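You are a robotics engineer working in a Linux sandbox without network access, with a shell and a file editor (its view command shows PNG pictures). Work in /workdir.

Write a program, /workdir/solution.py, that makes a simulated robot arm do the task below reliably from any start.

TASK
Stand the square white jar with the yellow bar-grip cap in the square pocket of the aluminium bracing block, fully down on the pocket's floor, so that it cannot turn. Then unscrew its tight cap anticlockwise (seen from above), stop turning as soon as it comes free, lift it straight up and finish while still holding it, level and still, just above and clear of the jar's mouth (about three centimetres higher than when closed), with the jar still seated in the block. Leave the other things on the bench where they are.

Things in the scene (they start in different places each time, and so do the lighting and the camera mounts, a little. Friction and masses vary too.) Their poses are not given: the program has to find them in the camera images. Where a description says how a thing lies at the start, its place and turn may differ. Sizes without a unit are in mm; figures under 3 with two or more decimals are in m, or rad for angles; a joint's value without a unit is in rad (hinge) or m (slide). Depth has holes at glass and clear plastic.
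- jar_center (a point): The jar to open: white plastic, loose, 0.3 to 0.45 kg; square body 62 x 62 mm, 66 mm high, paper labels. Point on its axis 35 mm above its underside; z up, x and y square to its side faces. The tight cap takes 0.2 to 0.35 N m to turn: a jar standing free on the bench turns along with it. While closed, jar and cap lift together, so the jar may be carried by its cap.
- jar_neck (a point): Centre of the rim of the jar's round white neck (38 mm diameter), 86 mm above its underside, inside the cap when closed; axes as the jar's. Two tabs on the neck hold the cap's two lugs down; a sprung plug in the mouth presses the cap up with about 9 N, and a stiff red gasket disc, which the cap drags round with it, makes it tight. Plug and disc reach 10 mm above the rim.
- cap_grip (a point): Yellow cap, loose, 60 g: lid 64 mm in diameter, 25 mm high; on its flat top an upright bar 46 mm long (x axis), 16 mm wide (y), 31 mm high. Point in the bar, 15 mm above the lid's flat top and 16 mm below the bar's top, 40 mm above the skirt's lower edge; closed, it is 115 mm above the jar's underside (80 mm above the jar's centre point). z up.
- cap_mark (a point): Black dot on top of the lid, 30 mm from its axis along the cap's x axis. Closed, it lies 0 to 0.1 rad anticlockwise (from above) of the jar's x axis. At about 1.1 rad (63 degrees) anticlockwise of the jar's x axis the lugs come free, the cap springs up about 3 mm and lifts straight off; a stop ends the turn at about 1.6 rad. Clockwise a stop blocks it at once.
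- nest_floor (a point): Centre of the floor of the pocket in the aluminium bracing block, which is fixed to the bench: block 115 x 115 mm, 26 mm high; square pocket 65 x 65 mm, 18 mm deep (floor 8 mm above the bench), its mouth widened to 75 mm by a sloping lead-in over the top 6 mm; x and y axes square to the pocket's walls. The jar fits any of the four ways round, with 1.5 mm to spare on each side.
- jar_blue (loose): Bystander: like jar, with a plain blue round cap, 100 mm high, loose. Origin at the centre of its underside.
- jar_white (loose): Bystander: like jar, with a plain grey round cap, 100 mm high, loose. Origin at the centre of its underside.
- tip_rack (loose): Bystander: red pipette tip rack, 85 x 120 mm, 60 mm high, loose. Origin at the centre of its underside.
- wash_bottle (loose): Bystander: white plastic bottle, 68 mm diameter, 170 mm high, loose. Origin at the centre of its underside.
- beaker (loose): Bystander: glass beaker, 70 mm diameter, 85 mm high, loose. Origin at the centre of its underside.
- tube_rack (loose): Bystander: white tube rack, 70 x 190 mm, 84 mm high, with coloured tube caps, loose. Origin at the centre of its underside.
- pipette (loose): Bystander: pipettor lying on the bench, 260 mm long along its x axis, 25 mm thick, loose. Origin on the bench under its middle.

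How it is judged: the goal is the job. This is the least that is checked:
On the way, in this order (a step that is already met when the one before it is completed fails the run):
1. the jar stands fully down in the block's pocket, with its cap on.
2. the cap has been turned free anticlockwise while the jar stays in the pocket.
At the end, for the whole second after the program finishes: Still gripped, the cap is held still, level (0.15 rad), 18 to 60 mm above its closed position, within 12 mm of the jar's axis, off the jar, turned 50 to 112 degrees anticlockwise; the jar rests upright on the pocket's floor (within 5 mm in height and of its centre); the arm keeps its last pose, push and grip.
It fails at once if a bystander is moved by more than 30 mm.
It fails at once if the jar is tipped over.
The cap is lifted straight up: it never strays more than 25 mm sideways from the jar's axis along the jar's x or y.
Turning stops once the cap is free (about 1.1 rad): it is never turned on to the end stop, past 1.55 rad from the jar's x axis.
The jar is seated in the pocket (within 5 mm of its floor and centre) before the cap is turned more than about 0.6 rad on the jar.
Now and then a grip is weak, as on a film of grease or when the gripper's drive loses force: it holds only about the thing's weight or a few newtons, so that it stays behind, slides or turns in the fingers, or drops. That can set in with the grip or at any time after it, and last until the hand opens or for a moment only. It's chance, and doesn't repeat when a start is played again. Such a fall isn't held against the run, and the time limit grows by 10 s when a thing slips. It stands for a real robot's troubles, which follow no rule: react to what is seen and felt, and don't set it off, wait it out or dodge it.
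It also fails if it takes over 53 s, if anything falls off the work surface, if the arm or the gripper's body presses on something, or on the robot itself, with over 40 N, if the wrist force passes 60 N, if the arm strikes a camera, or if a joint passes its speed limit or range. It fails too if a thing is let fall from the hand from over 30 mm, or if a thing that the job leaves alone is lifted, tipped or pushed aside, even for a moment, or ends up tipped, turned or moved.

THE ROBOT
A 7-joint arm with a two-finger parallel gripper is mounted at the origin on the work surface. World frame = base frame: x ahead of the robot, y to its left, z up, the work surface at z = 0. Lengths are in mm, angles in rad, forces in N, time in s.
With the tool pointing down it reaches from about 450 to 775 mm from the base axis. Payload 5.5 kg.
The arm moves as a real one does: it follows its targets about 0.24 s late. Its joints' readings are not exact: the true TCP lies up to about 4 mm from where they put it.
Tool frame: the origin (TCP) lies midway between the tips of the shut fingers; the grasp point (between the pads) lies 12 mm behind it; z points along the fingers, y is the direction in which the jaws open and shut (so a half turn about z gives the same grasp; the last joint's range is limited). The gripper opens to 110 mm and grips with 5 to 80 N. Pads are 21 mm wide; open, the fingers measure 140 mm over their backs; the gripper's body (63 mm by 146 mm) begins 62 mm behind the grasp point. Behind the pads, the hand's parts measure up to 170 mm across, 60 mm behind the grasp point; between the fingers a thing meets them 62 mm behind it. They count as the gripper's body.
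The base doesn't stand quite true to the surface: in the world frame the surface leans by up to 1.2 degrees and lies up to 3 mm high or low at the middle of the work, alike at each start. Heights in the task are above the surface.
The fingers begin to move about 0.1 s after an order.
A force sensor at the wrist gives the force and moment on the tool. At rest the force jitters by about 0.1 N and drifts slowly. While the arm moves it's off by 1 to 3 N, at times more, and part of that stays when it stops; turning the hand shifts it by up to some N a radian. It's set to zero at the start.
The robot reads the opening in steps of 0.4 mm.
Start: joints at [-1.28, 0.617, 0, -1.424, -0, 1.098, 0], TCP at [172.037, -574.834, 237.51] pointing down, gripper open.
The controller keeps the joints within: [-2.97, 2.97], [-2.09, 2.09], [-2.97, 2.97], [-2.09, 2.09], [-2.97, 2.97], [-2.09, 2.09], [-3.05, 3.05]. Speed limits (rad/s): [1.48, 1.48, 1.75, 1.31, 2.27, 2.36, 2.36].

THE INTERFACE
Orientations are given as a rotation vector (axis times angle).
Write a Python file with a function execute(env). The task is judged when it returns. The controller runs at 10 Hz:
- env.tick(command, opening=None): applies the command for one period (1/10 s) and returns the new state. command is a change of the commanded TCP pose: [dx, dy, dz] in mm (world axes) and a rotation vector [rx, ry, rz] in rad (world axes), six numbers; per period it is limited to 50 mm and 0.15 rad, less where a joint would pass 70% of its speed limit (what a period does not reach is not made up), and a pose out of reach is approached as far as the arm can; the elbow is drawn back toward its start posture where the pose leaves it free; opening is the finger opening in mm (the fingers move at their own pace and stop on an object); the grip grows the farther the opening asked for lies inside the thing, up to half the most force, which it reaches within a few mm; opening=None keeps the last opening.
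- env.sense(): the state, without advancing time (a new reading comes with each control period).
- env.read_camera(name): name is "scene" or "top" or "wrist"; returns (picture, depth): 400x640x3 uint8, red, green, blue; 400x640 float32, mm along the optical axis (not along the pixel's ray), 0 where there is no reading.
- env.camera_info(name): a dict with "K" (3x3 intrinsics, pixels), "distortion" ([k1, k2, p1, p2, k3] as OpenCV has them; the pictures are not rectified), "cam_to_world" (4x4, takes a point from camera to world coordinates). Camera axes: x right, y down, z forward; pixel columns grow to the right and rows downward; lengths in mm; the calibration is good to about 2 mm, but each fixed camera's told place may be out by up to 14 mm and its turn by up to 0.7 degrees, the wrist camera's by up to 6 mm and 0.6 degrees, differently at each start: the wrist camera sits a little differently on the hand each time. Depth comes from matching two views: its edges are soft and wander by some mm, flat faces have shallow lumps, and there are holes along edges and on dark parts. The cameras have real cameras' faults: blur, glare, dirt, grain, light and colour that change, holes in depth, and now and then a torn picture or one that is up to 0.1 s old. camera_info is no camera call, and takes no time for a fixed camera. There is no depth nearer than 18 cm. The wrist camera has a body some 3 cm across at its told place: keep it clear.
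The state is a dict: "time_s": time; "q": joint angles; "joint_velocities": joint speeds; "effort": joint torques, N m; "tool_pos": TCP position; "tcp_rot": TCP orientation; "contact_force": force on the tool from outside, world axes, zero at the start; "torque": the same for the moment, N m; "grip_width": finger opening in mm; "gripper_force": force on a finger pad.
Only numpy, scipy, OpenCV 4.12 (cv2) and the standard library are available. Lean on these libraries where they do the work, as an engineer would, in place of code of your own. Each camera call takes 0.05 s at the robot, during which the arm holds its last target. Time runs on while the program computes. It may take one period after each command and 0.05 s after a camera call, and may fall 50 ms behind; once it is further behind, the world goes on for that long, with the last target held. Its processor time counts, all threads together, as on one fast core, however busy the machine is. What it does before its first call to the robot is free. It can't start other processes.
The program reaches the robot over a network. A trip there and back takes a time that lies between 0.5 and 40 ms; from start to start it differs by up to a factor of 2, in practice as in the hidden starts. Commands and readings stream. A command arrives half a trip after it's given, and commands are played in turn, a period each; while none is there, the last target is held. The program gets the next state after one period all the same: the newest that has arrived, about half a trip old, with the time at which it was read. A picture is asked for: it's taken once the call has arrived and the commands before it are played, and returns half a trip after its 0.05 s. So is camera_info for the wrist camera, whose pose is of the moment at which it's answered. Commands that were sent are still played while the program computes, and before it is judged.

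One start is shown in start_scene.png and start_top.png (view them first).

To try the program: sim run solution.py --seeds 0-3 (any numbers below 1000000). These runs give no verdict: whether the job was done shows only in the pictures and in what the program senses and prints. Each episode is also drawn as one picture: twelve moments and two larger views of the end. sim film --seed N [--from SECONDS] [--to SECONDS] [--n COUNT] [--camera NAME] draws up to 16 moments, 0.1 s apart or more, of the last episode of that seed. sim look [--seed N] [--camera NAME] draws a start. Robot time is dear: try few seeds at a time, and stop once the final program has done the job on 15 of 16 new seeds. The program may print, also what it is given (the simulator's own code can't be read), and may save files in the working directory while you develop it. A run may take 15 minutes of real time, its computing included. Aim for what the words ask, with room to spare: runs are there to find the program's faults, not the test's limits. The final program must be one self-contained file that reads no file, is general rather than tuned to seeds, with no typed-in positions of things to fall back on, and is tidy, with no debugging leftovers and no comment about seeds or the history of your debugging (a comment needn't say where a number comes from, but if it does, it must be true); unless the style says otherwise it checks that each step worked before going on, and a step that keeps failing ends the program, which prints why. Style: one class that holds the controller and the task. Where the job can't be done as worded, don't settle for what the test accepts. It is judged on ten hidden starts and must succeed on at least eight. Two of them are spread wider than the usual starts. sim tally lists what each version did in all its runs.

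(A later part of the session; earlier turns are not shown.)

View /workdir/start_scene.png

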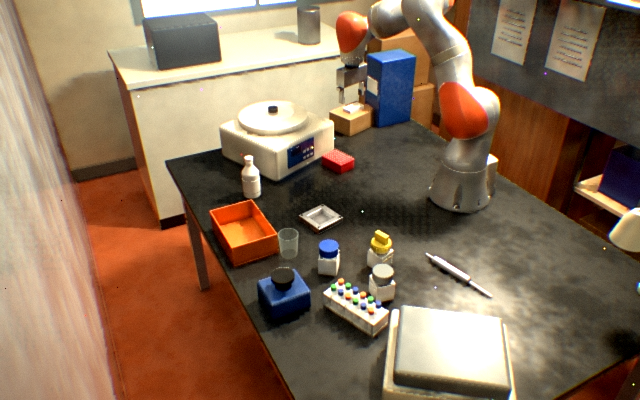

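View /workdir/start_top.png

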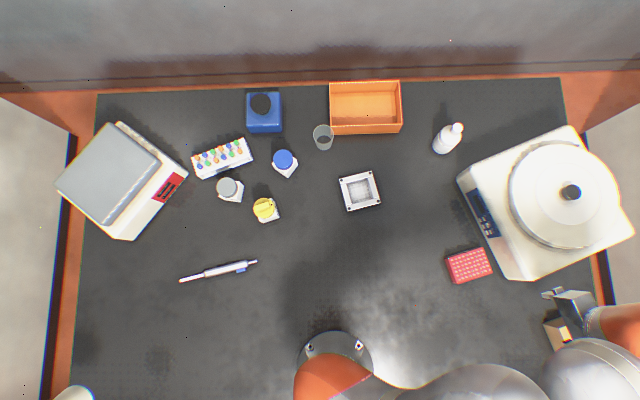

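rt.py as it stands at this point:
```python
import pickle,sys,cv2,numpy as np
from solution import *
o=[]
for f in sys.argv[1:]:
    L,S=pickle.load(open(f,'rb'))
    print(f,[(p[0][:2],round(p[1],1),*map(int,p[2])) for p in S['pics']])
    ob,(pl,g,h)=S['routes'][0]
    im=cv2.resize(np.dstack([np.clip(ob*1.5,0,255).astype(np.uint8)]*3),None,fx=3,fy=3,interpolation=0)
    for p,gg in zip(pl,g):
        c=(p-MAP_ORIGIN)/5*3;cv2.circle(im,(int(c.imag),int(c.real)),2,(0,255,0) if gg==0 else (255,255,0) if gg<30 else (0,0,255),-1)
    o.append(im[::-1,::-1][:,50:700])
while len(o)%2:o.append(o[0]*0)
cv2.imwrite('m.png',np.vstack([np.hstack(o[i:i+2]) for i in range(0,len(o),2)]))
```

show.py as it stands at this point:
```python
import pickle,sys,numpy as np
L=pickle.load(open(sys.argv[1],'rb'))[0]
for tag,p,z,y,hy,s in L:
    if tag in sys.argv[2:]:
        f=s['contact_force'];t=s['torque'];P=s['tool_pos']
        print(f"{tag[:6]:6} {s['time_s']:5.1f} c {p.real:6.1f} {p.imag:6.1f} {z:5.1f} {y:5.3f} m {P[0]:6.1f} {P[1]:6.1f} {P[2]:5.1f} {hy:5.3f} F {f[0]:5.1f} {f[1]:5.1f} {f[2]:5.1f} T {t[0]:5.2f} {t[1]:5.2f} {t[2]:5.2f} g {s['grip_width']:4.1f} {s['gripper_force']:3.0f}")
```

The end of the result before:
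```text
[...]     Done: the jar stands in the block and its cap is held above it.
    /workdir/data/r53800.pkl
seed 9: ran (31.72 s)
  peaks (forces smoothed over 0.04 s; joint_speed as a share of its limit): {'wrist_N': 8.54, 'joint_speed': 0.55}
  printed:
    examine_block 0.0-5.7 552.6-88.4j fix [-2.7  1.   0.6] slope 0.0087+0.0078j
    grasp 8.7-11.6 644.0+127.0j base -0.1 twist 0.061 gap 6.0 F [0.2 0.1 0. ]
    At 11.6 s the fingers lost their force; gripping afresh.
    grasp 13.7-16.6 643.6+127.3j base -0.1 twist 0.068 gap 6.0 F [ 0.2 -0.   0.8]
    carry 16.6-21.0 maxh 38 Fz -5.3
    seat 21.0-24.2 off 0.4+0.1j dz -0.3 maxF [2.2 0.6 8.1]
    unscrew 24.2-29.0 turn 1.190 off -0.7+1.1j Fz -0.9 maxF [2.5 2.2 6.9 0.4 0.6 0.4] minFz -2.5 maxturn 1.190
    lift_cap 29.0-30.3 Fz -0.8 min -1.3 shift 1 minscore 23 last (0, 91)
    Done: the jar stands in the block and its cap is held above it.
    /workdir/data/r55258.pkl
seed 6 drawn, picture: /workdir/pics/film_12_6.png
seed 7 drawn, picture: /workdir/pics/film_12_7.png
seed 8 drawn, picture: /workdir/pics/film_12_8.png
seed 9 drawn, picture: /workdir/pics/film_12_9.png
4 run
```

```bash
cd /workdir; python3 rt.py data/r53449.pkl data/r54883.pkl data/r53800.pkl data/r55258.pkl; python3 show.py data/r55258.pkl grasp let_go | sed -n 22,42p;python3 show.py data/r54883.pkl unscrew | tail -28
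```

View /workdir/m.png

View /workdir/pics/film_12_7.png

```text
data/r53449.pkl [('ca', 13.2, 0, 97), ('ca', 13.9, 0, 95), ('ca', 14.4, 0, 89), ('ca', 15.0, 0, 84), ('ca', 15.6, 0, 74), ('ca', 16.2, 0, 61), ('ca', 16.7, 0, 67), ('ca', 17.3, 0, 60), ('ca', 17.9, 0, 63), ('ca', 18.5, 0, 63), ('ca', 19.0, 0, 62), ('ca', 19.6, 0, 54), ('ca', 20.2, 0, 51), ('ca', 20.8, 0, 43), ('ca', 21.0, 0, 36), ('se', 24.0, 1, 34), ('un', 27.3, 0, 81), ('li', 30.2, 0, 88)]
data/r54883.pkl [('ca', 13.8, 0, 99), ('ca', 14.5, 0, 98), ('ca', 15.1, 0, 95), ('ca', 15.7, 0, 92), ('ca', 16.3, 0, 90), ('ca', 16.9, 0, 85), ('ca', 17.5, 0, 81), ('ca', 18.1, 0, 76), ('ca', 18.6, 0, 77), ('ca', 19.2, 0, 72), ('ca', 19.8, 0, 67), ('ca', 20.4, 0, 67), ('ca', 21.0, 0, 68), ('ca', 21.6, 0, 64), ('ca', 22.2, 0, 57), ('ca', 22.8, 0, 52), ('ca', 23.4, 0, 43), ('ca', 23.7, 0, 45), ('se', 26.7, 0, 35), ('un', 30.1, 0, 60), ('li', 33.2, 0, 94)]
data/r53800.pkl [('ca', 12.0, 0, 95), ('ca', 12.7, 0, 98), ('ca', 13.2, 0, 94), ('ca', 13.8, 0, 86), ('ca', 14.4, 0, 83), ('ca', 15.0, 0, 71), ('ca', 15.3, 0, 60), ('se', 18.2, 0, 57), ('un', 21.5, 0, 71), ('li', 24.5, 0, 94)]
data/r55258.pkl [('ca', 17.5, 0, 95), ('ca', 18.2, 0, 92), ('ca', 18.8, 0, 80), ('ca', 19.3, 0, 67), ('ca', 19.9, 0, 47), ('ca', 20.5, 0, 39), ('ca', 21.0, 1, 33), ('se', 24.2, 0, 23), ('un', 27.5, 0, 47), ('li', 30.3, 0, 91)]
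grasp   11.0 c  644.0  127.0 113.9 4.839 m  643.9  127.0 114.2 4.839 F  -0.2   0.1  -0.0 T -0.00  0.00 -0.01 g 38.0   0
grasp   11.1 c  644.0  127.0 113.9 4.839 m  643.9  127.0 114.0 4.839 F  -0.3  -0.0   0.1 T -0.00  0.00 -0.00 g 38.0   0
grasp   11.2 c  644.0  127.0 113.9 4.839 m  643.9  127.0 114.0 4.839 F   0.2   0.0  -0.1 T -0.00  0.00  0.01 g 38.0   0
grasp   11.3 c  644.0  127.0 113.9 4.839 m  643.9  127.0 113.9 4.839 F   0.2   0.0  -0.0 T -0.00 -0.00  0.00 g 23.7   0
grasp   11.4 c  644.0  127.0 113.9 4.839 m  643.9  127.0 113.9 4.839 F  -0.2   0.1   0.3 T  0.00  0.04 -0.01 g 15.8  40
grasp   11.5 c  644.0  127.0 113.9 4.839 m  643.9  127.0 113.9 4.839 F  -0.0   0.1   0.6 T  0.01  0.05 -0.01 g 15.8  40
grasp   11.6 c  644.0  127.0 113.9 4.839 m  644.0  127.0 113.9 4.839 F   0.2   0.1   0.0 T  0.01 -0.01  0.02 g 15.8  15
let_go  11.7 c  644.0  127.0 113.9 4.839 m  643.9  127.0 113.9 4.839 F   0.3   0.2   0.0 T  0.03 -0.00  0.02 g 15.8  14
let_go  11.8 c  644.0  127.0 113.9 4.839 m  643.9  127.0 113.9 4.839 F   0.3   0.2   0.1 T  0.03 -0.02  0.01 g 15.8  14
let_go  11.9 c  644.0  127.0 113.9 4.839 m  643.9  127.0 113.9 4.839 F   0.1  -0.1  -0.1 T  0.00 -0.01  0.01 g 30.1   0
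let_go  12.0 c  644.0  127.0 113.9 4.839 m  643.9  127.0 113.9 4.839 F   0.1  -0.1  -0.0 T -0.00 -0.00  0.01 g 45.9   0
let_go  12.1 c  644.0  127.0 113.9 4.839 m  643.9  127.0 113.9 4.839 F   0.1   0.1  -0.0 T -0.00 -0.00 -0.00 g 47.8   0
let_go  12.2 c  644.0  127.0 113.9 4.839 m  643.9  127.0 113.9 4.839 F   0.1  -0.1  -0.2 T  0.00 -0.00  0.00 g 48.1   0
let_go  12.3 c  644.0  127.0 123.9 4.839 m  643.9  127.0 113.9 4.839 F   0.4   0.1  -0.1 T  0.01 -0.00  0.00 g 48.1   0
let_go  12.4 c  644.0  127.0 133.9 4.839 m  643.8  127.0 115.5 4.839 F  -0.1   0.2  -1.0 T  0.00 -0.00  0.00 g 48.1   0
let_go  12.5 c  644.0  127.0 143.9 4.839 m  643.9  127.0 121.1 4.839 F   0.3  -0.1  -0.9 T -0.00  0.01  0.00 g 48.1   0
let_go  12.6 c  644.0  127.0 143.9 4.839 m  644.0  127.0 129.1 4.839 F   0.5   0.6  -0.8 T -0.01  0.01  0.01 g 48.1   0
grasp   13.9 c  643.9  127.0 188.4 4.839 m  643.9  127.0 205.0 4.839 F   0.0  -0.0  -0.0 T -0.01  0.01  0.01 g 38.0   0
grasp   14.1 c  643.8  127.1 171.7 4.840 m  644.1  127.0 202.3 4.839 F   0.3   0.3   1.8 T -0.00 -0.01  0.00 g 38.0   0
grasp   14.2 c  643.8  127.2 155.1 4.840 m  644.1  127.1 193.0 4.839 F  -0.1   0.3   1.1 T -0.00  0.00  0.00 g 38.0   0
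grasp   14.2 c  643.7  127.3 138.5 4.841 m  644.1  127.2 179.7 4.840 F  -0.7   0.0   0.1 T  0.00  0.00  0.00 g 38.0   0
unscre  28.9 c  547.7 -188.4 117.4 2.042 m  547.8 -188.5 117.4 1.906 F  -1.1   0.3   0.8 T -0.01  0.10 -0.38 g 15.8  40
unscre  29.0 c  547.6 -188.4 117.4 2.092 m  547.7 -188.5 117.4 1.956 F  -0.5  -0.5   1.0 T -0.05  0.06 -0.38 g 15.8  40
unscre  29.1 c  547.6 -188.4 117.4 2.112 m  547.7 -188.5 117.4 2.005 F  -0.0  -0.1   1.3 T -0.07  0.03 -0.39 g 15.8  40
unscre  29.2 c  547.6 -188.4 117.4 2.132 m  547.7 -188.5 117.5 2.051 F  -0.4  -0.3   0.7 T -0.09  0.02 -0.39 g 15.8  40
unscre  29.3 c  547.6 -188.5 117.4 2.152 m  547.7 -188.5 117.5 2.085 F  -0.2  -0.3   1.7 T -0.09  0.02 -0.38 g 15.8  40
unscre  29.4 c  547.6 -188.5 117.5 2.172 m  547.7 -188.5 117.5 2.112 F  -0.4  -0.5   2.5 T -0.09  0.03 -0.38 g 15.8  40
unscre  29.5 c  547.6 -188.5 117.5 2.192 m  547.6 -188.5 117.5 2.135 F  -0.5   0.1   3.2 T -0.08  0.06 -0.38 g 15.8  40
unscre  29.6 c  547.5 -188.5 117.5 2.212 m  547.7 -188.5 117.6 2.156 F  -0.2   0.3   3.4 T  0.12  0.02 -0.36 g 15.8  40
unscre  29.7 c  547.5 -188.5 117.5 2.232 m  547.7 -188.5 117.6 2.177 F  -0.8  -0.1   3.8 T  0.13  0.03 -0.36 g 15.8  40
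unscre  29.8 c  547.5 -188.5 117.6 2.252 m  547.7 -188.5 117.6 2.197 F  -0.4   0.3   4.3 T  0.12  0.02 -0.37 g 15.8  40
unscre  29.9 c  547.5 -188.5 117.6 2.272 m  547.7 -188.5 117.7 2.217 F  -0.6   0.5   4.5 T  0.11  0.00 -0.35 g 15.8  40
unscre  30.0 c  547.5 -188.5 117.6 2.272 m  547.7 -188.5 117.7 2.237 F  -0.2   0.2   5.6 T  0.08 -0.03 -0.35 g 15.8  40
unscre  30.1 c  547.5 -188.5 117.6 2.272 m  547.6 -188.6 117.8 2.254 F  -0.4   0.2   6.1 T -0.06  0.03 -0.34 g 15.8  40
unscre  30.5 c  547.4 -188.5 118.4 2.272 m  547.6 -188.5 117.8 2.271 F  -0.5   0.2   6.3 T -0.00  0.00 -0.35 g 15.8  40
unscre  30.6 c  547.4 -188.4 119.2 2.272 m  547.6 -188.5 117.9 2.271 F  -0.3   0.1   5.6 T -0.05  0.02 -0.34 g 15.8  40
unscre  30.7 c  547.4 -188.4 120.0 2.272 m  547.6 -188.5 118.3 2.271 F  -0.5  -0.0   5.5 T -0.04 -0.02 -0.31 g 15.8  40
unscre  30.8 c  547.4 -188.4 120.8 2.272 m  547.6 -188.5 118.9 2.271 F   0.0  -0.5   4.5 T -0.07 -0.10 -0.31 g 15.8  40
unscre  30.9 c  547.4 -188.5 121.6 2.272 m  547.6 -188.5 119.6 2.271 F   0.7  -0.6   2.9 T -0.09 -0.21 -0.29 g 15.8  40
unscre  31.0 c  547.4 -188.5 122.4 2.272 m  547.5 -188.5 120.3 2.271 F   1.4  -0.5  -4.5 T -0.08 -0.36 -0.25 g 15.8  40
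unscre  31.1 c  547.4 -188.5 122.4 2.257 m  547.4 -188.5 120.9 2.271 F   1.3  -0.4  -3.6 T -0.05 -0.36 -0.20 g 15.8  40
unscre  31.2 c  547.4 -188.5 122.4 2.242 m  547.4 -188.5 121.6 2.269 F   1.0  -0.0  -3.3 T -0.01 -0.33 -0.12 g 15.8  40
unscre  31.3 c  547.4 -188.5 122.4 2.227 m  547.5 -188.5 122.0 2.261 F   1.2   0.0  -2.5 T  0.01 -0.34 -0.04 g 15.8  40
unscre  31.4 c  547.5 -188.5 123.2 2.227 m  547.5 -188.5 122.2 2.250 F   0.9  -0.5  -1.9 T -0.08 -0.31 -0.02 g 15.8  40
unscre  31.5 c  547.5 -188.5 124.0 2.227 m  547.4 -188.5 122.4 2.238 F   0.5  -1.0  -2.2 T -0.19 -0.20 -0.02 g 15.8  40
unscre  31.6 c  547.5 -188.6 124.8 2.227 m  547.6 -188.5 122.9 2.232 F   0.9  -0.0   0.8 T  0.02 -0.30  0.01 g 15.8  40
unscre  31.7 c  547.6 -188.6 125.6 2.227 m  547.6 -188.5 123.6 2.229 F   0.6  -0.2  -0.8 T -0.01 -0.17  0.01 g 15.8  40
unscre  31.8 c  547.6 -188.6 126.4 2.227 m  547.6 -188.5 124.3 2.228 F   0.4  -0.1  -0.8 T -0.00 -0.12  0.01 g 15.8  40
unscre  31.9 c  547.6 -188.6 127.2 2.227 m  547.6 -188.6 125.0 2.227 F  -0.3   0.1  -0.6 T  0.00 -0.01  0.00 g 15.8  40
```

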